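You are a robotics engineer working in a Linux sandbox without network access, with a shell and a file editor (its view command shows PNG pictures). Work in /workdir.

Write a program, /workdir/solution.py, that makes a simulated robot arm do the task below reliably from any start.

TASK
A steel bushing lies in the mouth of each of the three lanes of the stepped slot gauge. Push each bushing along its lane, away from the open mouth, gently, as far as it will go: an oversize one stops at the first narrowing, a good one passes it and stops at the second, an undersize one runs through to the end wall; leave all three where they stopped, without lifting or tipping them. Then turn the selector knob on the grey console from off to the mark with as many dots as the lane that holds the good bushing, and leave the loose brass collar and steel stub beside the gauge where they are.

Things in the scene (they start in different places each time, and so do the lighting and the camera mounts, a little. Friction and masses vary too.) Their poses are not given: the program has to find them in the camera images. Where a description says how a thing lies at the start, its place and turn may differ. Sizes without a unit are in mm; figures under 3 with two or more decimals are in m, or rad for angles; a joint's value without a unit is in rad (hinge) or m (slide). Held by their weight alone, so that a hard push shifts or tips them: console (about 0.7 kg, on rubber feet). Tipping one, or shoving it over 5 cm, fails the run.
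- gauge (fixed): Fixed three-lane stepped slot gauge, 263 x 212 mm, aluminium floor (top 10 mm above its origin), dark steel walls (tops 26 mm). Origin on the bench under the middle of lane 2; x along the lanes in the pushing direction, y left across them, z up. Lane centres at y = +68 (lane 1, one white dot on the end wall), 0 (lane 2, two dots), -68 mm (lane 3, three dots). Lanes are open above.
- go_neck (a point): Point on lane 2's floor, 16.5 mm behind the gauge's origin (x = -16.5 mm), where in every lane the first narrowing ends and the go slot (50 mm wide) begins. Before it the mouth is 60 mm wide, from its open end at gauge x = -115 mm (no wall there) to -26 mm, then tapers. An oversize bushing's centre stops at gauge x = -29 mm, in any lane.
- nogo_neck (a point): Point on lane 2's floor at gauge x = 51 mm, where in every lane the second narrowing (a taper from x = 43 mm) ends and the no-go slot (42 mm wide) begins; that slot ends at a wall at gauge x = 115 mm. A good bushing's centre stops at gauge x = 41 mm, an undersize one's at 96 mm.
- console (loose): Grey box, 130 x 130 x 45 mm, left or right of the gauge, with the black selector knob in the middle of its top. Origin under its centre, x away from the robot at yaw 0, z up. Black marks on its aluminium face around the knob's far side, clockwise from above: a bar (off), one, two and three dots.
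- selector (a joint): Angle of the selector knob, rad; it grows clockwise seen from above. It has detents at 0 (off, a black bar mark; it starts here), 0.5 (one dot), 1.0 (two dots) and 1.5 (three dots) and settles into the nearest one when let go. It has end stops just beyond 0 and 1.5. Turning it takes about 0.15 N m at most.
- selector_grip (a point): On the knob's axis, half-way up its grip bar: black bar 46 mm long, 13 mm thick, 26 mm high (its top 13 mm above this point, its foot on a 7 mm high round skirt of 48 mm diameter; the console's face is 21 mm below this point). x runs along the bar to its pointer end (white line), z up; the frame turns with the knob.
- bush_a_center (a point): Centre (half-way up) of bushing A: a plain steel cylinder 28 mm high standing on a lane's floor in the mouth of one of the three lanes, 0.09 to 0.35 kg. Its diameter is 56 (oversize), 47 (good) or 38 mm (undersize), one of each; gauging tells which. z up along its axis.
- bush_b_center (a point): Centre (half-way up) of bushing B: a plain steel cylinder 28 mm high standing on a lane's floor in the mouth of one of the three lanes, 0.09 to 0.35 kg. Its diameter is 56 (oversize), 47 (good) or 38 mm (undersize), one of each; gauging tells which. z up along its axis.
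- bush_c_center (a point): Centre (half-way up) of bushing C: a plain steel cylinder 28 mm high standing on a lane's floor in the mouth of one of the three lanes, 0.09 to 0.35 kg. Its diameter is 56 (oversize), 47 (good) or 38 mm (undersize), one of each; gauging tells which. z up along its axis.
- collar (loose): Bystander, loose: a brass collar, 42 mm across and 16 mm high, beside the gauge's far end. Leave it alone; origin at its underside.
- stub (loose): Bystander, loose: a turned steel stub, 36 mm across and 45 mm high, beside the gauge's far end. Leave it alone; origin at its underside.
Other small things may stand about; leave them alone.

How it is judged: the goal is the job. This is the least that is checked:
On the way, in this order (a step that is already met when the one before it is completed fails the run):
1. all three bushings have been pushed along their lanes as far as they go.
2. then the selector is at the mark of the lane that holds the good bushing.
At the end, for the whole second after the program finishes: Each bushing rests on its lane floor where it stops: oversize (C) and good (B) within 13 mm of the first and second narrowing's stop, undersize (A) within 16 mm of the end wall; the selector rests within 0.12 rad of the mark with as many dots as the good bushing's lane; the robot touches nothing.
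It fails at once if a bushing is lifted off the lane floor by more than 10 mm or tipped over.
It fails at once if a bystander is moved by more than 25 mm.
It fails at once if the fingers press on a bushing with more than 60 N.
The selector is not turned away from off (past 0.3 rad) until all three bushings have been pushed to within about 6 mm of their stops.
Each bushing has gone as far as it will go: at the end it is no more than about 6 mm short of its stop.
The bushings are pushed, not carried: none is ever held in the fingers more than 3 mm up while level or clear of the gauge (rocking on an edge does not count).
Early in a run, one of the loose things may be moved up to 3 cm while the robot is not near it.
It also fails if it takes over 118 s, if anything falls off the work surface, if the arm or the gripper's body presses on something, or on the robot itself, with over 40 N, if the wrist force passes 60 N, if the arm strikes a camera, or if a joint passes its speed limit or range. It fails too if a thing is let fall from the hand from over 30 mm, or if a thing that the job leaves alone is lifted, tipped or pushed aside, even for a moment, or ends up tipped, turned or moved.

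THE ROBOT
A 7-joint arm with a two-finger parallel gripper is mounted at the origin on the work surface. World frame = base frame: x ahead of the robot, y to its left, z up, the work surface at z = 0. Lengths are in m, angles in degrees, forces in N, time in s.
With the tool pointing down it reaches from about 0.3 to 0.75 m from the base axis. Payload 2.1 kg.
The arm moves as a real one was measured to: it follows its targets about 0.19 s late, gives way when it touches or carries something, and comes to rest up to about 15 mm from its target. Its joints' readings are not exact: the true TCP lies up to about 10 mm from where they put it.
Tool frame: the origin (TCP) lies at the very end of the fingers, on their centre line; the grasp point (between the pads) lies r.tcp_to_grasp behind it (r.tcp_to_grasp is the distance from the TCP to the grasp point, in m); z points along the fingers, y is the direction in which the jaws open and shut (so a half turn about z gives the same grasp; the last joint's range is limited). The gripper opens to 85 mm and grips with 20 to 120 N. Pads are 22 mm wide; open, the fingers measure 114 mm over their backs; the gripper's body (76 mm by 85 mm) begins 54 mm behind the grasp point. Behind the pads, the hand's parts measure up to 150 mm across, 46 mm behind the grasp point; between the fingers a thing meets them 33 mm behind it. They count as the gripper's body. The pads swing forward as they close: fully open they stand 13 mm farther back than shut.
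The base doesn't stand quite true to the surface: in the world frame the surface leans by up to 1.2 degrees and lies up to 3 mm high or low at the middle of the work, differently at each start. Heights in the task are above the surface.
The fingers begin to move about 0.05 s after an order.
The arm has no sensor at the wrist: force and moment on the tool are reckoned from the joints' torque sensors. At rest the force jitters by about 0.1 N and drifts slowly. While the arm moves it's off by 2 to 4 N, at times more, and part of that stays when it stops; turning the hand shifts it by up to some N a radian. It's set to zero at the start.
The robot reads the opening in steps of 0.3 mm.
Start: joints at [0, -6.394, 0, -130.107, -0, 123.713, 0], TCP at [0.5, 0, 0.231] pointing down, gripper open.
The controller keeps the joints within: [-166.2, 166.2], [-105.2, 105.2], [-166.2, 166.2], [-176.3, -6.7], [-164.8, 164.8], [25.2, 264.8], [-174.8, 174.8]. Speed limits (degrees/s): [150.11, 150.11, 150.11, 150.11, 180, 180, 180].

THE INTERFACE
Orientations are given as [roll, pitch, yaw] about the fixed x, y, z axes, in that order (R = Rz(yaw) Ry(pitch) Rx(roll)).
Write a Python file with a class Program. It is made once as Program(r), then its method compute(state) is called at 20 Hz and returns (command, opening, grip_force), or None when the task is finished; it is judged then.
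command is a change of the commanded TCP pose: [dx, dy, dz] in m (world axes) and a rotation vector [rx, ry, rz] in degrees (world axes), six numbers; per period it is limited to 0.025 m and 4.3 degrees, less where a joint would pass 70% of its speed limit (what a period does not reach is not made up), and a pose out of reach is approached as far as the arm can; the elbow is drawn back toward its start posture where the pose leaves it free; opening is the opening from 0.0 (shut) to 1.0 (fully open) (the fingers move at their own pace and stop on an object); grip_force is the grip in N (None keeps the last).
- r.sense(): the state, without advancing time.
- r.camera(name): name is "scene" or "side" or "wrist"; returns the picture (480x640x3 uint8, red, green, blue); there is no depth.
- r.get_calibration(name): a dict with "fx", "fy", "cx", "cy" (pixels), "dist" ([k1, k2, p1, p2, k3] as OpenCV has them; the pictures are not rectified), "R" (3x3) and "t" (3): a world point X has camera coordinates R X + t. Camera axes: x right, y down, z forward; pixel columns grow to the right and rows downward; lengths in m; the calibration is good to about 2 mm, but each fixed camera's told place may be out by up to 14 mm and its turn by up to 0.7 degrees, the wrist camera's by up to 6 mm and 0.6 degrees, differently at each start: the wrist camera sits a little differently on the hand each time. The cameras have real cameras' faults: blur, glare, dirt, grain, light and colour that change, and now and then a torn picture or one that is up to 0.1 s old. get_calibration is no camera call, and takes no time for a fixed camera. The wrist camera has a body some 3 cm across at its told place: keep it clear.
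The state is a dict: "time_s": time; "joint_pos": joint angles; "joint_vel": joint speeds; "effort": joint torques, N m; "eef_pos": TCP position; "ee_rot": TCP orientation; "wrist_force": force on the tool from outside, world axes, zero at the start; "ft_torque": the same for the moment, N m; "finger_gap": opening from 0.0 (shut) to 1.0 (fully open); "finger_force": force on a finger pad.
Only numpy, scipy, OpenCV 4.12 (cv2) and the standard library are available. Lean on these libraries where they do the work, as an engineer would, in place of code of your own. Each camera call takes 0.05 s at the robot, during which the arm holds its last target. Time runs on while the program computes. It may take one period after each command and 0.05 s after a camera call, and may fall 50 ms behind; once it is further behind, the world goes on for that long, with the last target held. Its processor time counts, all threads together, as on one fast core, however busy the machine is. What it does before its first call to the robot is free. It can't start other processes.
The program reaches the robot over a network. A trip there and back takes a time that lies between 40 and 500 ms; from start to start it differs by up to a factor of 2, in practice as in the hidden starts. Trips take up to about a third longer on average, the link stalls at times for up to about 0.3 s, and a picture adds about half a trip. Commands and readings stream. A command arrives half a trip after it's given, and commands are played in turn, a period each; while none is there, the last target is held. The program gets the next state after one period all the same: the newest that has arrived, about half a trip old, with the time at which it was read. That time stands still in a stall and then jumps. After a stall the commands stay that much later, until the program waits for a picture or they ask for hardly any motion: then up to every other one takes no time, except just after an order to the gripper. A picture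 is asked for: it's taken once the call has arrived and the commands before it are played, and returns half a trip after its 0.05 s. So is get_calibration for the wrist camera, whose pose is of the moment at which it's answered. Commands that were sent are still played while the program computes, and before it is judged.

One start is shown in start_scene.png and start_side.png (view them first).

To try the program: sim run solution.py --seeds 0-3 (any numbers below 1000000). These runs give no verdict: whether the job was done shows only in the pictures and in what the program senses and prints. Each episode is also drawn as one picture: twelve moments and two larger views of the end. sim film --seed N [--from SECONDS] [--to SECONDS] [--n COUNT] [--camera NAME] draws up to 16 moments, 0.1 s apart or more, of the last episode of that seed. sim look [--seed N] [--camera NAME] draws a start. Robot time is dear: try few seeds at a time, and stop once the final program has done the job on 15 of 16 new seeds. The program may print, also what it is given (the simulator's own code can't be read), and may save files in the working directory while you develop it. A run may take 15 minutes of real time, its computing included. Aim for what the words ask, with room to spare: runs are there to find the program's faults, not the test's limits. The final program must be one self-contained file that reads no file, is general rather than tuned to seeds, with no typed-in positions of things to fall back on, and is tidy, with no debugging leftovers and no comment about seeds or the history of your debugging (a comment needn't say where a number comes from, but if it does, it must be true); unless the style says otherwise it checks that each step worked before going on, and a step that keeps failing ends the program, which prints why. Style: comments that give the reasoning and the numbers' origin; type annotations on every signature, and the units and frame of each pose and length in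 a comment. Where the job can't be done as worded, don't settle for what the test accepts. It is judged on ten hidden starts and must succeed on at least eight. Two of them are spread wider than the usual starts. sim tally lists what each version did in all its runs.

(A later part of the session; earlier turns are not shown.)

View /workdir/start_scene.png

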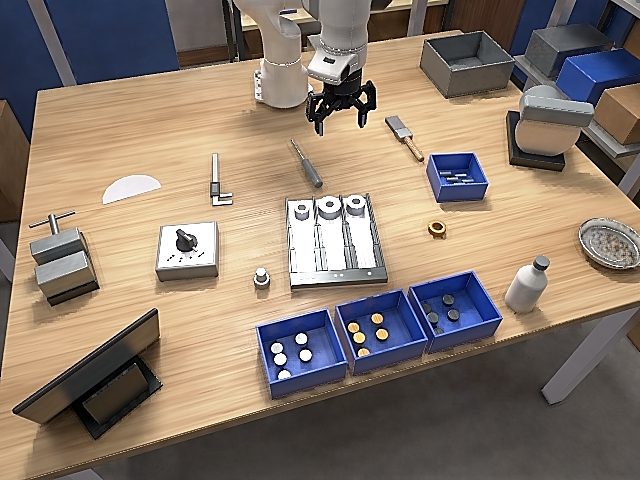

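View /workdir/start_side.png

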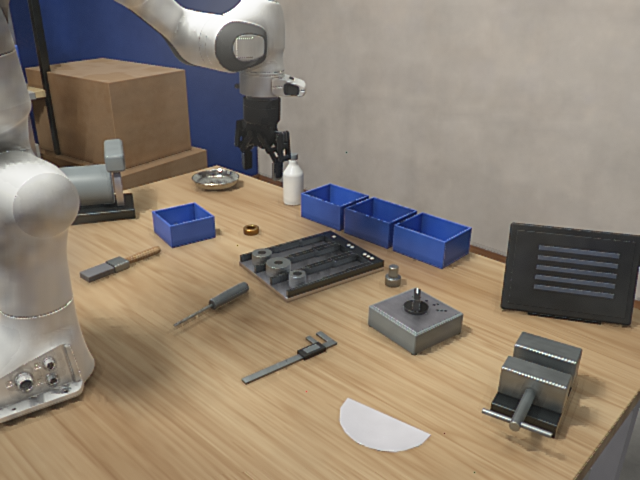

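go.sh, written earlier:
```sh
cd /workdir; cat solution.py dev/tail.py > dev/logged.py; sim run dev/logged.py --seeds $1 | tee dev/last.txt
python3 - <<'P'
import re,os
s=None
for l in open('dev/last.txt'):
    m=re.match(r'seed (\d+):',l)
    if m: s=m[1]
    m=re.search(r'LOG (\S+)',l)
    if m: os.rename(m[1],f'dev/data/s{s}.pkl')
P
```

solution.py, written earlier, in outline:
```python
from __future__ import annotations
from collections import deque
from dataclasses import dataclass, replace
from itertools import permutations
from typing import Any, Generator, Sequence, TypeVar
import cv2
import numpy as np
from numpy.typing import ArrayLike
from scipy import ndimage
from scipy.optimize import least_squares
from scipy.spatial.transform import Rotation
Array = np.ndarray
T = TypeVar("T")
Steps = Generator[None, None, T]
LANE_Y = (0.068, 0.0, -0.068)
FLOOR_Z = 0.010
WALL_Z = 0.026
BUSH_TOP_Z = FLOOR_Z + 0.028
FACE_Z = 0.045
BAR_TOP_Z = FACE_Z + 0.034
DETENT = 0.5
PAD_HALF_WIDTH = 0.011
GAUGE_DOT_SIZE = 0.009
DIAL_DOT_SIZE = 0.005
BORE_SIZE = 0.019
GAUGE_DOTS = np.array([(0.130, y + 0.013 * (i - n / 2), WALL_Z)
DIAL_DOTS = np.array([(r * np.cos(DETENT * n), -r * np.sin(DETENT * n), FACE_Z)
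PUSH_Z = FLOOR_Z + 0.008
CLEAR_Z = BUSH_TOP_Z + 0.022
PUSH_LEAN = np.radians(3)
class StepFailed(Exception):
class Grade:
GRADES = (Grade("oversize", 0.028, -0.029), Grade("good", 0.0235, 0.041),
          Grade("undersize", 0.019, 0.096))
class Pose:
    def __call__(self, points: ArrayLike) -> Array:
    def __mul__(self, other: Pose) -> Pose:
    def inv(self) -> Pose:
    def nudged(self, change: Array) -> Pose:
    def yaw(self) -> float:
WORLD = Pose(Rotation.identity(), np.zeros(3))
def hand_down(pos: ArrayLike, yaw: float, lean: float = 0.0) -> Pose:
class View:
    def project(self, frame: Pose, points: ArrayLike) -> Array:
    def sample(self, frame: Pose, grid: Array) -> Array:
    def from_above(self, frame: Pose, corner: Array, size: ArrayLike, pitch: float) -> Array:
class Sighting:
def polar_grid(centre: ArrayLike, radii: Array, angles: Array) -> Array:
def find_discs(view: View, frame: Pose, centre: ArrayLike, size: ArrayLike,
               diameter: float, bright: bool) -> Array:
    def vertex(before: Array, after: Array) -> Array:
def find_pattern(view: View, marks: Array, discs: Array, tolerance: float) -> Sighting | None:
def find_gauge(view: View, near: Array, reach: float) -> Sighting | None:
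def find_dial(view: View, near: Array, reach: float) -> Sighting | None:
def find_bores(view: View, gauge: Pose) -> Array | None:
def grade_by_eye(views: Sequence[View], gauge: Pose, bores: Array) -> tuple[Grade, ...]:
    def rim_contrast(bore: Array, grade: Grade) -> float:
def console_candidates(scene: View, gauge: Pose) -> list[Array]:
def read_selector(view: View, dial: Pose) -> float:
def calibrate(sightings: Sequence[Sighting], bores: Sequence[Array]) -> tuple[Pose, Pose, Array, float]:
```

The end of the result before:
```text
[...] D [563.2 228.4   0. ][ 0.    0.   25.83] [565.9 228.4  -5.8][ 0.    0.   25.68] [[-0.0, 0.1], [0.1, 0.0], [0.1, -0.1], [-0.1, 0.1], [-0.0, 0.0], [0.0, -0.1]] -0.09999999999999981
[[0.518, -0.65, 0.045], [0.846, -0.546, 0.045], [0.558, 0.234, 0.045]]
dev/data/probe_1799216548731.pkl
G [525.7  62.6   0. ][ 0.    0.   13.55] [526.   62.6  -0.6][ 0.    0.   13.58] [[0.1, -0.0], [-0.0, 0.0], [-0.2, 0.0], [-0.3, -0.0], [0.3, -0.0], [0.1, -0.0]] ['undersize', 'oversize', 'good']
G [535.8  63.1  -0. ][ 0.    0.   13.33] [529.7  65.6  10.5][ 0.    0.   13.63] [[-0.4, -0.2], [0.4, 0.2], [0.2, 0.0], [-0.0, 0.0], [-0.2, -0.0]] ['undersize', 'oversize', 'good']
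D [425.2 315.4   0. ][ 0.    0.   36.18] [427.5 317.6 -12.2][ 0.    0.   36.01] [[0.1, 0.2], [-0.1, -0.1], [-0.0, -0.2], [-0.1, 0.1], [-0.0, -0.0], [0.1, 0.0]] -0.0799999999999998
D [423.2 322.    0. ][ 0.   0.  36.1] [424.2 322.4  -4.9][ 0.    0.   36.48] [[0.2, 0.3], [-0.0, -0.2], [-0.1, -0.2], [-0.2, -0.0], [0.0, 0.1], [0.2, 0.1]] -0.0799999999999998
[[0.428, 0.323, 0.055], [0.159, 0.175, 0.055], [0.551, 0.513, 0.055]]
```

```bash
cd /workdir; bash dev/go.sh 0-1
```

```text
seed 0: ran (73.25 s)
  peaks (forces smoothed over 0.04 s; joint_speed as a share of its limit): {'wrist_N': 18.07, 'joint_speed': 0.4}
  printed:
    [11.6] cal [-3.  17.4  1.2] [ 0.25  2.09 -0.3 ] [563.2 -87.2   4.5][ 0.04 -0.53 -9.14] [[-74.7, 68.7, 38.0], [-75.8, -1.1, 38.0], [-42.1, -70.7, 38.0]] 1.1198236359709364
    [11.6] ['oversize', 'undersize', 'good']
    [19.0] lift 0.00043712017718971347
    [29.0] 0 False False [ 3.8 -2.  -0.5]
    [37.2] 1 True True [-114.4   -3.    -2.4]
    [47.2] 2 False True [-1.1 -0.3  2.4]
    [50.6] [563.6 -88.    4.8][ 0.04 -0.53 -8.99] [[-30.3, 67.3, 38.0], [-31.2, 9.1, 38.0], [39.6, -68.7, 38.0]]
    [54.4] [ 0.50140021 -0.3305343   0.04915812] [ 514.1 -342.9    0. ][ 0.    0.   41.97]
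    [56.8] dial [ 521.7 -341.1   -1.7][-0.39 -0.36 42.28] 0.08000000000000035
    [65.1] gap 12.373770491803278
    [68.3] turned 1.4932254729858414
    [71.8] dial [ 5.169e+02 -3.508e+02 -2.000e-01][-0.39 -0.36 41.99] 1.5000000000000016
    LOG dev/data/run_1799217855743.pkl lag 0.4 pics 9
seed 1: ran (78.6 s, 0.06 s of it while the program computed)
  peaks (forces smoothed over 0.04 s; joint_speed as a share of its limit): {'wrist_N': 18.44, 'joint_speed': 0.39}
  printed:
    [13.2] cal [-4.9  9.4  0.5] [-0.13  1.58 -0.11] [522.1  71.8   3.5][-0.48  0.13 13.45] [[-78.0, 67.5, 38.0], [-71.7, -1.8, 38.0], [-77.1, -67.8, 38.0]] 1.1919955032287728
    [13.2] ['undersize', 'oversize', 'good']
    [20.6] lift 3.57268719009176e-05
    [28.9] 0 True True [-111.6   -2.5   -3. ]
    [39.7] 1 False False [ 3.8 -1.2 -0.4]
    [51.2] 2 False True [0.4 3.  2.6]
    [54.6] [522.6  71.8   3.3][-0.48  0.14 13.61] [[-30.8, 77.2, 38.0], [-29.7, -1.2, 38.0], [39.9, -68.7, 38.0]]
    [58.9] [0.42141196 0.32985234 0.04624685] [421.9 321.4   0. ][ 0.    0.   36.57]
    [62.0] dial [423.1 322.9   1.1][-0.39  0.31 36.7 ] 0.020000000000000295
    [70.8] gap 12.373770491803278
    [74.1] turned 1.4897932787495491
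    [77.0] dial [416.6 321.    0.5][-0.39  0.31 36.57] 1.5600000000000016
    LOG dev/data/run_1799217863466.pkl lag 0.46 pics 9
seed 0 drawn, picture: /workdir/pics/film_6_0.png
seed 1 drawn, picture: /workdir/pics/film_6_1.png
2 run
```

View /workdir/pics/film_6_0.png

```bash
cd /workdir; cat > dev/lib.py <<'E'
import sys; sys.path.insert(0,'.')
from solution import *
import pickle,glob
Pose.__repr__=lambda s:f"{np.round(s.pos*1e3,1)}{np.round(s.rot.as_euler('xyz',degrees=True),2)}"
def P(p): return Pose(Rotation.from_matrix(p[0]),p[1])
def load(s):
    d=pickle.load(open(f'dev/data/s{s}.pkl','rb'))
    d['views']=[View(p[2],p[3],P(p[4]),P(p[5])) for p in d['pics']]
    d['G']=P(d['gauge']) if d['gauge'] else None
    return d
def f(a,k=1): return ' '.join(f'{x*k:7.1f}' for x in a)
E
cat > dev/tr.py <<'E'
from lib import *
d=load(sys.argv[1]); G=d['G']; a,b,n=float(sys.argv[2]),float(sys.argv[3]),int(sys.argv[4])
for st,g,tr,w in d['log'][::n]:
    if a<st['time_s']<b: print(f"{st['time_s']:.2f}",f(G.inv()(g),1e3),'|',f(G.inv()(st['eef_pos']),1e3),'|',f(G.rot.inv().apply(tr),1e3),'|F',f(G.rot.inv().apply(st['wrist_force'])),'|',f(st['ee_rot'][1:]),f"{st['finger_gap']*85:.0f}",w[-22:])
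E
cat > dev/pm.py <<'E'
from lib import *
ims=[v.image[:,:,::-1] for v in load(sys.argv[1])['views']]
while len(ims)%3: ims.append(ims[0]*0)
cv2.imwrite('dev/a.jpg',np.vstack([np.hstack(ims[k:k+3]) for k in range(0,len(ims),3)]))
E
python3 dev/tr.py 0 13 48 5; python3 dev/pm.py 0
```

View /workdir/dev/a.jpg

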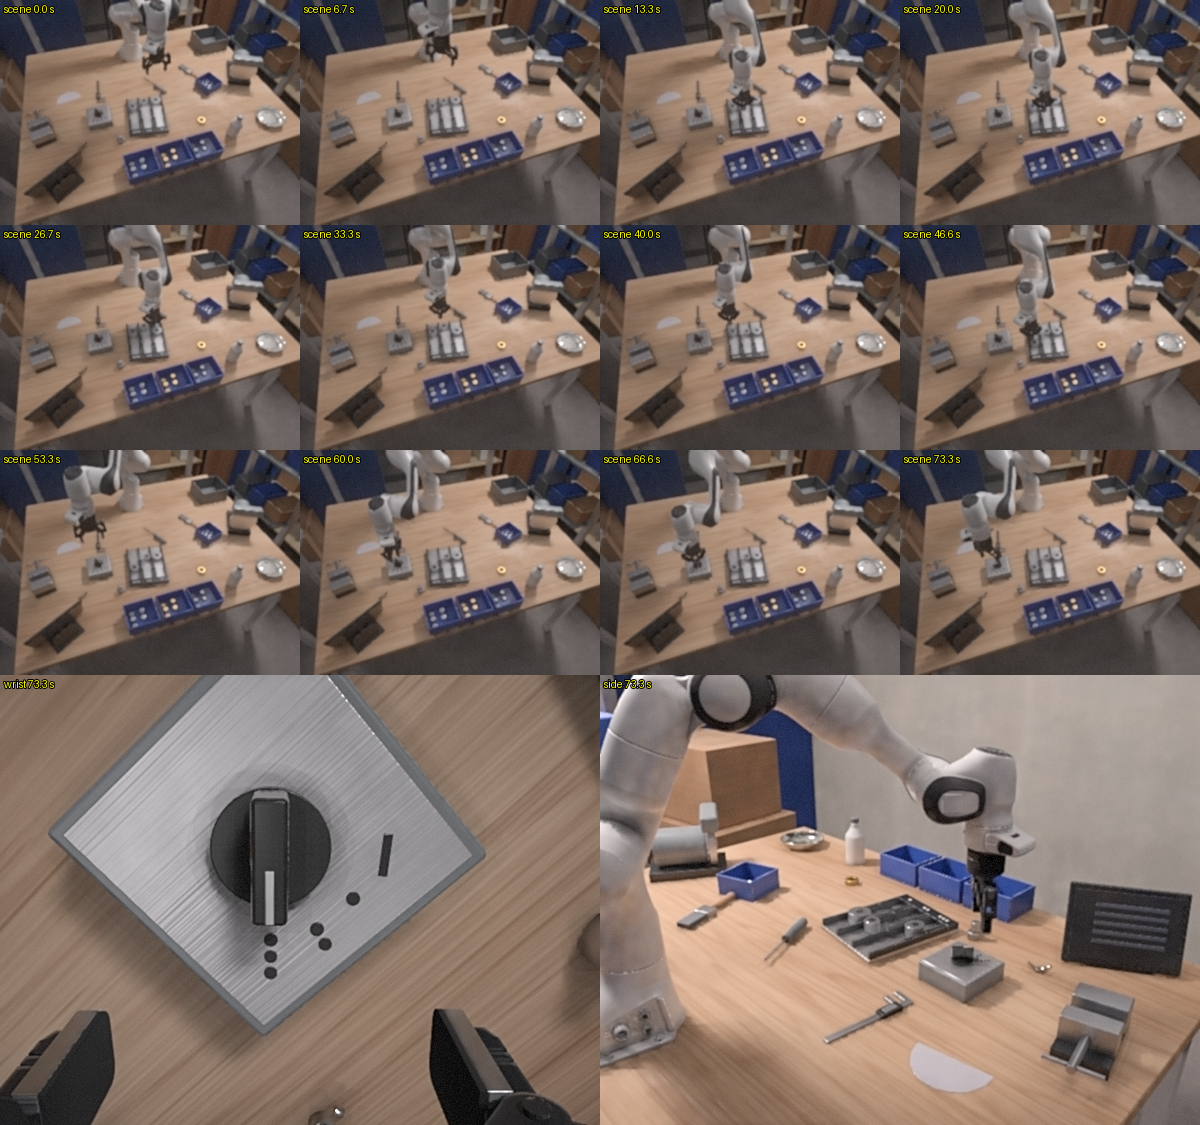

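```text
13.18    10.0    -0.0    50.0 |     1.8    -0.7    45.0 |     0.0     0.0     0.0 |F     0.6     0.6    -0.1 |    -1.8    -8.5 0 ouch_floor/settle/rest
13.41    10.0    -0.0    50.0 |     4.4    -0.6    46.8 |     0.0     0.0     0.0 |F    -1.6    -0.3    -0.2 |    -2.1    -8.5 0 ouch_floor/settle/rest
13.68    10.0    -0.0    50.0 |     4.9    -0.6    47.1 |     2.3     0.3     1.3 |F    -2.0     0.0    -0.5 |    -2.2    -8.5 0 touch_floor/settle
13.93    10.0    -0.0    50.0 |     5.0    -0.6    47.2 |     4.5     0.5     2.5 |F    -2.2    -0.1    -0.5 |    -2.2    -8.5 0 touch_floor/settle
14.18    10.0    -0.0    50.0 |     6.9    -0.3    48.5 |     6.3     0.7     3.5 |F    -1.8     0.4    -0.4 |    -2.4    -8.5 0 touch_floor/settle
14.43    10.0    -0.0    40.0 |     9.7     0.0    50.5 |     6.9     0.8     3.5 |F    -1.2    -0.5    -0.8 |    -2.7    -8.5 0 touch_floor/slide
14.68    10.0     0.0    30.0 |    11.6     0.2    51.8 |     6.5     0.7     3.5 |F    -0.6    -0.6    -1.6 |    -2.9    -8.5 0 touch_floor/slide
14.92    10.0    -0.0    20.0 |     9.9     0.2    48.5 |     6.1     0.6     3.5 |F     1.3    -0.9    -0.6 |    -2.5    -8.5 0 touch_floor/slide
15.18    10.0    -0.0    18.0 |     7.9     0.1    38.2 |     6.8     0.6     3.5 |F    -0.3    -0.6     0.9 |    -2.2    -8.5 0 touch_floor/slide
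15.42    10.0     0.0    16.0 |     7.3     0.0    28.4 |     7.8     0.5     3.5 |F    -0.3    -0.6    -0.5 |    -2.1    -8.5 0 touch_floor/slide
15.68    10.0    -0.0    14.0 |     7.7    -0.0    23.4 |     9.0     0.5     3.5 |F     1.3    -0.4    -0.8 |    -2.1    -8.5 0 touch_floor/slide
15.91    10.0    -0.0    12.0 |     9.0    -0.0    22.7 |     9.6     0.6     3.5 |F     0.1     0.5    -0.7 |    -2.1    -8.5 0 touch_floor/slide
16.17    10.0    -0.0    10.0 |    10.1    -0.0    20.9 |     9.8     0.6     3.5 |F     0.2     1.0    -0.8 |    -2.1    -8.5 0 touch_floor/slide
16.40    10.0     0.0     8.0 |    10.8    -0.0    18.8 |     9.5     0.6     3.5 |F    -0.8     0.2     0.0 |    -2.1    -8.5 0 touch_floor/slide
16.68    10.0    -0.0     6.0 |    11.3     0.1    16.7 |     9.0     0.6     3.5 |F    -0.1     1.3     0.1 |    -2.1    -8.5 -0 touch_floor/slide
16.92    10.0    -0.0     4.0 |    11.5     0.5    15.7 |     8.4     0.5     3.5 |F     0.6     0.9    -0.0 |    -2.2    -8.5 -0 touch_floor/slide
17.18    10.0    -0.0     2.0 |    11.5     0.9    14.1 |     7.7     0.1     3.5 |F     0.5     0.8    -0.1 |    -2.2    -8.5 -0 touch_floor/slide
17.38    10.0    -0.0    -0.0 |    11.3     0.9    12.0 |     7.2    -0.3     3.5 |F     1.1    -0.2    -0.0 |    -2.2    -8.5 -0 touch_floor/slide
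17.68    10.0     0.0    -2.0 |    11.2     1.0    10.6 |     6.6    -0.7     3.5 |F    -1.3    -1.2     1.7 |    -2.2    -8.5 -0 touch_floor/slide
17.93    10.0    -0.0    -4.0 |    11.2     1.0    10.6 |     6.1    -1.1     3.5 |F    -1.5    -0.7     1.4 |    -2.2    -8.5 -0 touch_floor/slide
18.17    10.0    -0.0    -6.0 |    11.2     1.0    10.6 |     5.6    -1.6     3.5 |F    -1.5    -0.4     2.5 |    -2.2    -8.5 -0 touch_floor/slide
18.43    10.0    -0.0    -8.0 |    11.2     1.0    10.5 |     5.1    -2.0     3.5 |F    -1.9    -0.4     3.8 |    -2.2    -8.5 -0 touch_floor/slide
18.68    10.0     0.0   -10.0 |    11.2     1.0    10.5 |     4.5    -2.4     3.5 |F    -2.3    -0.2     5.1 |    -2.2    -8.5 -0 touch_floor/slide
18.90    10.0     0.0   -10.0 |    11.2     0.9    10.4 |     4.0    -2.8     3.5 |F    -2.7    -0.1     6.2 |    -2.2    -8.5 -0 touch_floor/slide
19.18    10.0    -0.0    20.4 |    11.2     0.9    10.4 |     4.0    -2.8     3.5 |F    -3.4     0.1     8.4 |    -2.2    -8.5 -0 touch_floor/move
19.41    10.0     0.0    58.8 |    11.2     0.9    10.4 |     4.0    -2.8     3.5 |F    -3.6     0.4     8.9 |    -2.2    -8.5 -0 touch_floor/move
19.68    -6.9     8.6    60.4 |    11.9     0.9    11.7 |     4.0    -2.8     3.5 |F    -0.8     0.5    -3.1 |    -2.4    -8.5 -0 push/move
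19.93   -56.9    34.2    60.4 |    19.0    -1.2    39.8 |     4.0    -2.8     3.5 |F     0.9     0.1    -0.5 |    -3.5    -8.7 0 push/move
20.18  -106.9    59.7    60.4 |    15.4     0.5    62.7 |     4.0    -2.8     3.5 |F     2.8     0.2     0.4 |    -3.8    -8.8 0 push/move
20.43  -123.7    68.4    60.4 |   -28.5    22.3    55.3 |     4.0    -2.8     3.5 |F     3.8    -0.9    -1.7 |    -1.9    -8.9 0 push/settle/rest
20.68  -123.7    68.4    60.4 |   -80.4    53.1    54.9 |     4.0    -2.8     3.5 |F     1.0     0.1    -1.1 |    -1.5    -8.9 0 push/settle/rest
20.92  -123.7    68.4    60.4 |  -115.4    67.7    58.9 |     4.0    -2.8     3.5 |F    -0.6     0.5    -2.6 |    -1.6    -8.8 0 push/settle/rest
21.18  -123.7    68.4    60.4 |  -120.4    67.4    61.5 |     3.7    -2.7     3.4 |F     0.8     0.4    -0.9 |    -1.8    -8.9 0 push/settle
21.42  -123.7    68.4    60.4 |  -120.3    67.4    61.5 |     2.3    -2.3     2.9 |F     0.8     0.8    -0.4 |    -1.9    -8.9 0 push/settle
21.68  -123.7    68.4    60.4 |  -120.3    67.4    61.5 |     0.8    -1.9     2.5 |F     0.9     0.9    -1.0 |    -1.9    -8.9 0 push/settle
21.93  -123.7    68.4    56.9 |  -121.2    67.2    60.8 |    -0.5    -1.4     2.2 |F     1.1     0.9     0.2 |    -1.8    -8.9 0 push/slide
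22.15  -123.7    68.4    48.2 |  -122.3    67.2    60.0 |    -1.3    -0.9     2.2 |F     0.9     1.0    -0.1 |    -1.8    -8.9 0 push/slide
22.43  -123.7    68.4    39.4 |  -123.9    68.0    58.7 |    -1.7    -0.5     2.2 |F     1.3     1.6     0.1 |    -1.9    -8.9 0 push/slide
22.68  -123.7    68.4    30.7 |  -126.1    68.2    56.7 |    -1.0    -0.4     2.2 |F     1.4     0.4    -0.7 |    -2.0    -9.0 0 push/slide
22.90  -123.7    68.4    21.9 |  -127.6    68.3    53.0 |     0.4    -0.4     2.2 |F     1.4     1.8     0.5 |    -2.2    -9.0 0 push/slide
23.17  -123.7    68.4    18.4 |  -128.5    68.7    43.7 |     2.4    -0.5     2.2 |F     1.1    -0.0    -0.7 |    -2.2    -9.0 0 push/slide
23.43  -123.7    68.4    18.4 |  -129.0    68.4    34.1 |     4.6    -0.6     2.2 |F     0.5     0.6     0.1 |    -2.2    -9.0 0 push/slide
23.68  -115.0    68.3    18.4 |  -129.6    68.1    25.6 |     4.6    -0.5    -2.4 |F     0.1    -1.3     0.4 |    -2.2    -9.0 0 push/slide
23.93  -106.2    68.2    18.4 |  -128.6    67.9    22.6 |     4.6    -0.3    -4.4 |F     0.3    -0.5    -0.9 |    -2.2    -9.0 0 push/slide
24.06   -97.5    68.2    18.4 |  -126.8    68.0    23.2 |     4.6    -0.1    -6.4 |F     0.4    -0.6    -2.5 |    -2.3    -9.1 0 push/slide
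24.41   -88.7    68.1    18.4 |  -117.1    68.3    20.2 |     4.6    -0.0    -7.9 |F     0.5    -1.4     0.5 |    -2.4    -9.2 0 push/slide
24.68   -80.0    68.1    18.4 |  -107.0    68.7    17.2 |     4.6    -0.2    -7.8 |F    -2.4     1.2     1.3 |    -2.6    -9.4 -0 push/slide
24.89   -72.0    68.0    18.4 |   -99.8    68.5    16.2 |     4.6    -0.3    -7.0 |F    -3.3    -0.2     0.6 |    -2.9    -9.5 -0 push/slide
25.18   -70.0    68.0    18.4 |   -88.9    68.6    15.0 |     4.6    -0.6    -5.7 |F    -1.4    -0.5    -0.2 |    -3.3    -9.7 -0 push/slide
25.43   -68.0    68.0    18.4 |   -79.1    69.0    14.8 |     4.6    -0.9    -4.1 |F    -0.1    -0.3     0.7 |    -3.7    -9.8 -0 push/slide
25.65   -66.0    68.0    18.4 |   -72.6    69.2    14.8 |     4.6    -1.4    -2.5 |F    -0.6    -0.7     1.4 |    -3.7    -9.9 -0 push/slide
25.90   -64.0    68.0    18.4 |   -70.2    69.2    15.0 |     4.6    -2.0    -1.0 |F    -1.1    -0.5     1.1 |    -3.6    -9.9 -0 push/slide
26.18   -62.0    68.0    18.4 |   -69.1    68.9    15.1 |     4.6    -2.4     0.5 |F    -1.0    -0.7     1.0 |    -3.4   -10.0 -0 push/slide
26.42   -60.0    68.0    18.4 |   -68.1    68.0    15.3 |     4.6    -2.6     1.9 |F    -1.7    -1.5    -0.8 |    -3.3   -10.0 -0 push/slide
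26.67   -58.0    68.0    18.4 |   -66.8    67.0    15.8 |     4.6    -2.4     3.1 |F    -2.0    -1.7    -2.0 |    -3.2   -10.1 -0 push/slide
26.92   -56.0    68.0    18.4 |   -66.5    66.8    16.3 |     4.6    -1.9     4.2 |F    -2.4    -2.3    -2.5 |    -3.0   -10.0 -0 push/slide
27.15   -54.0    68.0    18.4 |   -64.9    66.3    17.4 |     4.6    -1.3     4.9 |F    -1.9    -1.7    -2.7 |    -3.0   -10.0 -0 push/slide
27.43   -52.0    68.0    18.4 |   -64.8    66.2    17.8 |     4.6    -0.5     5.3 |F    -1.9    -1.1    -3.4 |    -2.7   -10.0 -0 push/slide
27.68   -50.0    68.0    18.4 |   -64.7    66.2    18.0 |     4.6     0.3     5.5 |F    -3.1    -1.2    -3.5 |    -2.5   -10.0 -0 push/slide
27.93   -48.0    68.0    18.4 |   -64.6    66.2    18.0 |     4.6     1.1     5.7 |F    -4.6    -1.6    -3.2 |    -2.2   -10.0 -0 push/slide
28.18   -46.0    68.0    18.4 |   -64.5    66.1    18.0 |     4.6     1.9     5.9 |F    -5.4    -1.9    -3.0 |    -2.0   -10.0 -0 push/slide
28.42   -44.0    68.0    18.4 |   -64.4    66.1    18.0 |     4.6     2.7     6.1 |F    -5.9    -2.1    -2.5 |    -1.8   -10.0 -0 push/slide
28.68   -43.0    68.0    18.4 |   -64.4    66.1    18.0 |     4.6     3.6     6.3 |F    -6.2    -2.1    -2.4 |    -1.6   -10.0 -0 push/slide
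28.93   -43.0    68.0    18.4 |   -64.3    66.0    17.9 |     4.6     4.4     6.5 |F    -7.1    -2.2    -1.9 |    -1.4   -10.0 -0 push/slide
29.17   -61.1    68.0    19.9 |   -64.2    66.0    17.9 |     4.6     4.6     6.5 |F    -7.9    -3.0    -1.8 |    -1.2   -10.0 -0 push/move
29.43   -79.4    68.0    22.8 |   -64.2    66.0    17.8 |     4.6     4.6     6.5 |F    -7.9    -3.1    -2.0 |    -1.0   -10.0 -0 push/move
29.66   -82.9    68.0    50.3 |   -64.2    66.0    17.9 |     4.6     4.6     6.5 |F    -7.8    -3.2    -2.1 |    -1.0   -10.0 -0 push/move
29.93   -86.6    62.9    60.4 |   -66.7    68.5    17.4 |     4.6     4.6     6.5 |F     0.4     0.0    -0.9 |    -1.2    -9.7 -0 push/move
30.15  -104.0    25.2    60.4 |   -71.9    73.4    23.6 |     4.6     4.6     6.5 |F     1.5     0.7    -1.1 |    -1.9    -9.1 0 push/move
30.42  -115.8    -0.5    60.4 |   -69.9    74.0    49.4 |     4.6     4.6     6.5 |F     1.9    -0.2    -1.2 |    -3.3    -9.0 0 push/move
30.68  -115.8    -0.5    60.4 |   -76.8    67.2    64.1 |     4.6     4.6     6.5 |F     1.2     2.4     0.4 |    -3.6    -9.4 0 push/settle/rest
30.92  -115.8    -0.5    60.4 |   -95.8    30.4    60.5 |     4.6     4.6     6.5 |F     0.0    -0.0    -0.4 |    -2.3    -9.6 0 push/settle/rest
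31.13  -115.8    -0.5    60.4 |  -108.2     3.5    61.7 |     4.6     4.6     6.5 |F     1.8     0.2    -0.2 |    -1.9    -9.8 0 push/settle/rest
31.42  -115.8    -0.5    60.4 |  -110.4     2.5    63.6 |     3.7     4.1     6.0 |F     2.8     0.7    -1.7 |    -2.0    -9.7 0 push/settle
31.68  -115.8    -0.5    60.4 |  -110.5     2.7    63.6 |     1.4     2.7     4.6 |F     2.6     0.5    -1.5 |    -2.0    -9.7 0 push/settle
31.82  -115.8    -0.5    60.4 |  -110.6     3.1    63.6 |    -0.9     1.2     3.2 |F     2.4     0.3    -1.0 |    -2.0    -9.6 0 push/settle
32.17  -115.8    -0.5    60.4 |  -111.8     3.5    62.7 |    -3.0    -0.6     2.0 |F     2.5    -0.3    -0.3 |    -1.9    -9.6 0 push/settle
32.43  -115.8    -0.5    60.4 |  -114.2     2.8    60.9 |    -4.2    -2.2     1.4 |F     2.0     0.9    -0.7 |    -1.9    -9.6 0 push/settle
32.66  -115.8    -0.5    53.4 |  -116.2     1.2    59.4 |    -4.4    -3.3     1.4 |F     2.1    -0.9    -0.1 |    -1.8    -9.6 0 push/slide
32.92  -115.8    -0.5    44.7 |  -118.3    -0.7    58.2 |    -3.7    -3.5     1.4 |F    -0.2    -0.2     1.0 |    -1.8    -9.6 0 push/slide
33.13  -115.8    -0.5    35.9 |  -119.4    -2.1    57.7 |    -2.2    -3.0     1.4 |F     0.2     0.9     1.1 |    -1.9    -9.6 0 push/slide
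33.42  -115.8    -0.5    27.2 |  -121.5    -3.2    55.2 |    -0.2    -2.0     1.4 |F     1.6     0.8     1.3 |    -2.2    -9.5 0 push/slide
33.67  -115.8    -0.5    18.4 |  -122.2    -3.3    49.4 |     2.5    -0.8     1.4 |F     1.0     0.3    -0.4 |    -2.3    -9.5 0 push/slide
33.91  -115.8    -0.5    18.4 |  -122.5    -2.9    40.3 |     5.3     0.3     1.4 |F     0.7    -1.1     1.7 |    -2.3    -9.4 0 push/slide
34.17  -112.3    -0.5    18.4 |  -123.0    -1.9    30.6 |     7.1     1.1    -0.9 |F     0.7     0.4     0.7 |    -2.3    -9.3 0 push/slide
34.38  -103.6    -0.5    18.4 |  -121.7    -1.0    24.2 |     7.1     1.5    -4.2 |F     1.8    -0.7    -0.2 |    -2.3    -9.2 0 push/slide
34.66   -94.8    -0.5    18.4 |  -117.6    -0.0    22.3 |     7.1     1.4    -6.0 |F     0.6     0.9     1.3 |    -2.3    -9.0 0 push/slide
34.92   -86.1    -0.4    18.4 |  -111.9     0.7    21.6 |     7.1     1.0    -7.7 |F     0.8    -0.2    -0.0 |    -2.5    -9.0 0 push/slide
35.16   -77.3    -0.4    18.4 |  -103.6     0.9    18.3 |     7.1     0.4    -8.2 |F    -0.5     0.3    -1.7 |    -2.6    -8.9 0 push/slide
35.43   -68.6    -0.4    18.4 |   -93.3     0.4    15.8 |     7.1    -0.1    -7.4 |F    -0.5    -1.1    -1.3 |    -2.9    -9.0 0 push/slide
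35.67   -59.8    -0.4    18.4 |   -83.9    -0.0    14.3 |     7.1    -0.4    -5.8 |F     0.1    -0.4    -0.8 |    -3.2    -9.0 0 push/slide
35.92   -51.1    -0.3    18.4 |   -73.8    -0.4    13.5 |     7.1    -0.4    -3.7 |F    -1.6    -1.0     0.9 |    -3.7    -9.1 0 push/slide
36.14   -42.3    -0.3    18.4 |   -65.8    -0.8    13.6 |     7.1    -0.3    -1.6 |F     0.2     0.7     0.6 |    -3.8    -9.1 0 push/slide
36.40   -33.6    -0.3    18.4 |   -56.9    -1.3    14.5 |     7.1    -0.0     0.3 |F    -0.8    -0.2    -1.7 |    -3.8    -9.2 -0 push/slide
36.67   -24.8    -0.3    18.4 |   -49.3    -2.3    15.6 |     7.1     0.7     1.7 |F    -5.4     0.9    -0.1 |    -3.5    -9.3 -0 push/slide
36.93   -16.1    -0.2    18.4 |   -48.9    -2.6    15.8 |     7.1     1.6     2.9 |F    -6.2    -0.1    -0.2 |    -2.5    -9.3 -0 push/slide
37.17    -7.3    -0.2    18.4 |   -48.5    -3.0    16.0 |     7.1     2.7     4.0 |F    -9.4    -1.2     1.2 |    -1.6    -9.4 -0 push/slide
37.40   -35.4    -0.1    19.9 |   -48.1    -3.3    16.2 |     7.1     2.7     4.0 |F   -11.9    -2.3     1.9 |    -0.7    -9.4 -0 push/move
37.66   -63.4    -0.0    21.4 |   -47.7    -3.6    16.3 |     7.1     2.7     4.0 |F   -15.3    -3.9     2.9 |     0.3    -9.4 -0 push/move
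37.93   -66.4    -0.0    44.2 |   -47.6    -3.9    16.4 |     7.1     2.7     4.0 |F   -15.6    -3.5     4.1 |     1.0    -9.5 -0 push/move
38.17   -68.9    -1.6    60.4 |   -48.4    -3.5    16.2 |     7.1     2.7     4.0 |F    -0.1    -4.3    -0.6 |    -0.1    -9.4 -0 push/move
38.43   -78.7   -39.4    60.4 |   -54.7     0.1    19.9 |     7.1     2.7     4.0 |F     2.7    -1.0    -1.7 |    -1.7    -9.1 0 push/move
38.67   -86.6   -69.3    60.4 |   -51.8     1.8    41.6 |     7.1     2.7     4.0 |F     0.1     2.7    -2.3 |    -3.2    -9.0 0 push/move
38.89   -86.6   -69.3    60.4 |   -53.3     0.4    60.8 |     7.1     2.7     4.0 |F     2.3     1.1    -1.0 |    -3.8    -9.1 0 push/settle/rest
39.17   -86.6   -69.3    60.4 |   -66.6   -37.0    59.6 |     7.1     2.7     4.0 |F     1.0     1.9    -0.9 |    -3.1    -9.4 0 push/settle/rest
39.43   -86.6   -69.3    60.4 |   -75.5   -70.4    58.8 |     7.1     2.7     4.0 |F     1.7     0.4    -0.2 |    -2.7    -9.7 0 push/settle/rest
39.67   -86.6   -69.3    60.4 |   -75.9   -69.6    59.5 |     6.2     2.7     4.1 |F     1.0     1.6     0.1 |    -2.8    -9.6 0 push/settle
39.92   -86.6   -69.3    60.4 |   -75.9   -69.0    59.5 |     1.5     2.7     4.5 |F     1.3     1.7     0.2 |    -2.8    -9.5 0 push/settle
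40.18   -86.6   -69.3    60.4 |   -75.8   -68.5    59.4 |    -3.1     2.4     5.0 |F     1.3     1.6    -0.5 |    -2.8    -9.4 0 push/settle
40.42   -86.6   -69.3    60.4 |   -77.1   -67.9    59.2 |    -7.6     1.9     5.4 |F     0.9     1.6    -0.1 |    -2.7    -9.4 0 push/settle
40.68   -86.6   -69.3    60.4 |   -81.9   -67.2    59.5 |   -10.7     1.1     6.0 |F     1.9     1.9     0.7 |    -2.5    -9.4 0 push/settle
40.90   -86.6   -69.3    56.9 |   -86.4   -66.8    60.2 |   -11.5     0.0     6.1 |F    -0.1     1.8     0.4 |    -2.4    -9.4 0 push/slide
41.13   -86.6   -69.3    48.2 |   -91.0   -67.1    60.8 |   -10.2    -1.0     6.1 |F     1.5     1.3    -0.5 |    -2.3    -9.6 0 push/slide
41.42   -86.6   -69.3    39.4 |   -94.9   -67.9    61.7 |    -7.0    -1.8     6.1 |F     2.4     1.4    -1.1 |    -2.2    -9.6 0 push/slide
41.68   -86.6   -69.3    30.7 |   -97.8   -68.7    60.4 |    -2.7    -2.2     6.1 |F     1.1     1.8    -1.1 |    -2.1    -9.6 0 push/slide
41.92   -86.6   -69.3    21.9 |   -98.9   -69.3    56.9 |     2.6    -2.3     6.1 |F     2.0     0.7    -0.1 |    -2.2    -9.5 0 push/slide
42.18   -86.6   -69.3    18.4 |   -98.8   -69.7    47.7 |     8.0    -2.2     6.1 |F     1.7     0.1    -1.3 |    -2.2    -9.5 0 push/slide
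42.40   -86.6   -69.3    18.4 |   -97.6   -69.6    39.7 |    13.1    -2.1     6.1 |F     0.5    -0.3    -0.2 |    -2.2    -9.5 0 push/slide
42.66   -77.8   -69.2    18.4 |   -92.3   -69.9    31.4 |    13.1    -2.0    -0.9 |F     1.1     0.5    -0.5 |    -2.2    -9.4 0 push/slide
42.92   -69.1   -69.1    18.4 |   -85.9   -70.1    26.9 |    13.1    -1.7    -5.0 |F     0.4    -0.1    -0.4 |    -2.2    -9.3 0 push/slide
43.17   -60.3   -68.9    18.4 |   -79.5   -70.1    26.7 |    13.1    -1.3    -8.7 |F     0.4    -0.1    -0.0 |    -2.5    -9.2 0 push/slide
43.41   -51.6   -68.8    18.4 |   -72.8   -70.1    22.1 |    13.1    -1.0   -11.3 |F    -1.0     1.0    -0.5 |    -2.5    -9.1 -0 push/slide
43.67   -42.8   -68.7    18.4 |   -63.6   -70.2    17.1 |    13.1    -0.5   -11.6 |F    -1.6     0.3     0.5 |    -2.5    -9.0 -0 push/slide
43.88   -34.1   -68.6    18.4 |   -56.0   -70.3    14.1 |    13.1     0.1   -10.0 |F    -5.3     0.9     4.4 |    -2.7    -8.9 -0 push/slide
44.17   -25.3   -68.4    18.4 |   -46.0   -70.4    11.9 |    13.1     0.8    -7.5 |F    -0.8    -0.3    -0.9 |    -3.0    -8.7 -0 push/slide
44.42   -16.6   -68.3    18.4 |   -34.3   -70.5    10.5 |    13.1     1.6    -4.2 |F    -3.7     0.6     0.3 |    -3.5    -8.6 -0 push/slide
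44.68    -7.8   -68.2    18.4 |   -31.8   -69.4    10.6 |    13.1     2.2    -0.8 |F    -5.1     0.6    -0.7 |    -2.8    -8.5 -0 push/slide
44.92     0.9   -68.0    18.4 |   -26.4   -67.0    10.6 |    13.1     2.0     2.7 |F    -5.0     0.7    -1.4 |    -2.5    -8.5 -0 push/slide
45.17     4.1   -68.0    18.4 |   -11.6   -66.6    15.0 |    13.1     1.2     5.3 |F    -0.2    -0.6    -1.7 |    -3.3    -8.5 -0 push/slide
45.43     6.1   -68.0    18.4 |     1.6   -67.9    19.9 |    13.1     1.0     5.5 |F    -0.8    -0.9    -1.7 |    -3.7    -8.5 -0 push/slide
45.66     8.1   -68.0    18.4 |     5.2   -68.2    21.0 |    13.1     1.0     4.5 |F    -4.0    -1.5    -1.2 |    -3.2    -8.5 -0 push/slide
45.90    10.1   -68.0    18.4 |     5.3   -68.2    21.5 |    13.1     1.1     3.2 |F    -4.3    -1.2    -1.3 |    -2.8    -8.5 -0 push/slide
46.18    12.1   -68.0    18.4 |     5.3   -68.2    21.4 |    13.1     1.2     1.9 |F    -5.5    -1.9    -0.5 |    -2.5    -8.5 -0 push/slide
46.42    14.1   -68.0    18.4 |     5.4   -68.2    21.2 |    13.1     1.3     0.6 |F    -6.9    -2.0    -0.0 |    -2.3    -8.5 -0 push/slide
46.67    16.1   -68.0    18.4 |     5.3   -68.3    20.8 |    13.1     1.4    -0.5 |F    -7.6    -2.3     1.8 |    -2.1    -8.6 -0 push/slide
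46.92    18.1   -68.0    18.4 |     5.4   -68.3    20.8 |    13.1     1.5    -1.5 |F    -8.3    -2.3     2.8 |    -1.9    -8.6 -0 push/slide
47.17    18.4   -68.0    18.6 |     5.4   -68.3    20.8 |    13.1     1.6    -2.4 |F    -9.4    -1.8     4.0 |    -1.7    -8.6 -0 push/move
47.42    -5.0   -68.0    21.0 |     5.5   -68.4    20.8 |    13.1     1.6    -2.4 |F   -10.7    -1.8     5.1 |    -1.5    -8.6 -0 push/move
47.66   -10.9   -68.0    31.5 |     5.5   -68.4    20.8 |    13.1     1.6    -2.4 |F   -11.7    -2.3     5.9 |    -1.3    -8.6 -0 push/move
47.92   -14.4   -68.0    59.1 |     5.2   -68.5    20.7 |    13.1     1.6    -2.4 |F    -8.9    -1.7     6.8 |    -1.2    -8.6 -0 push/move
```

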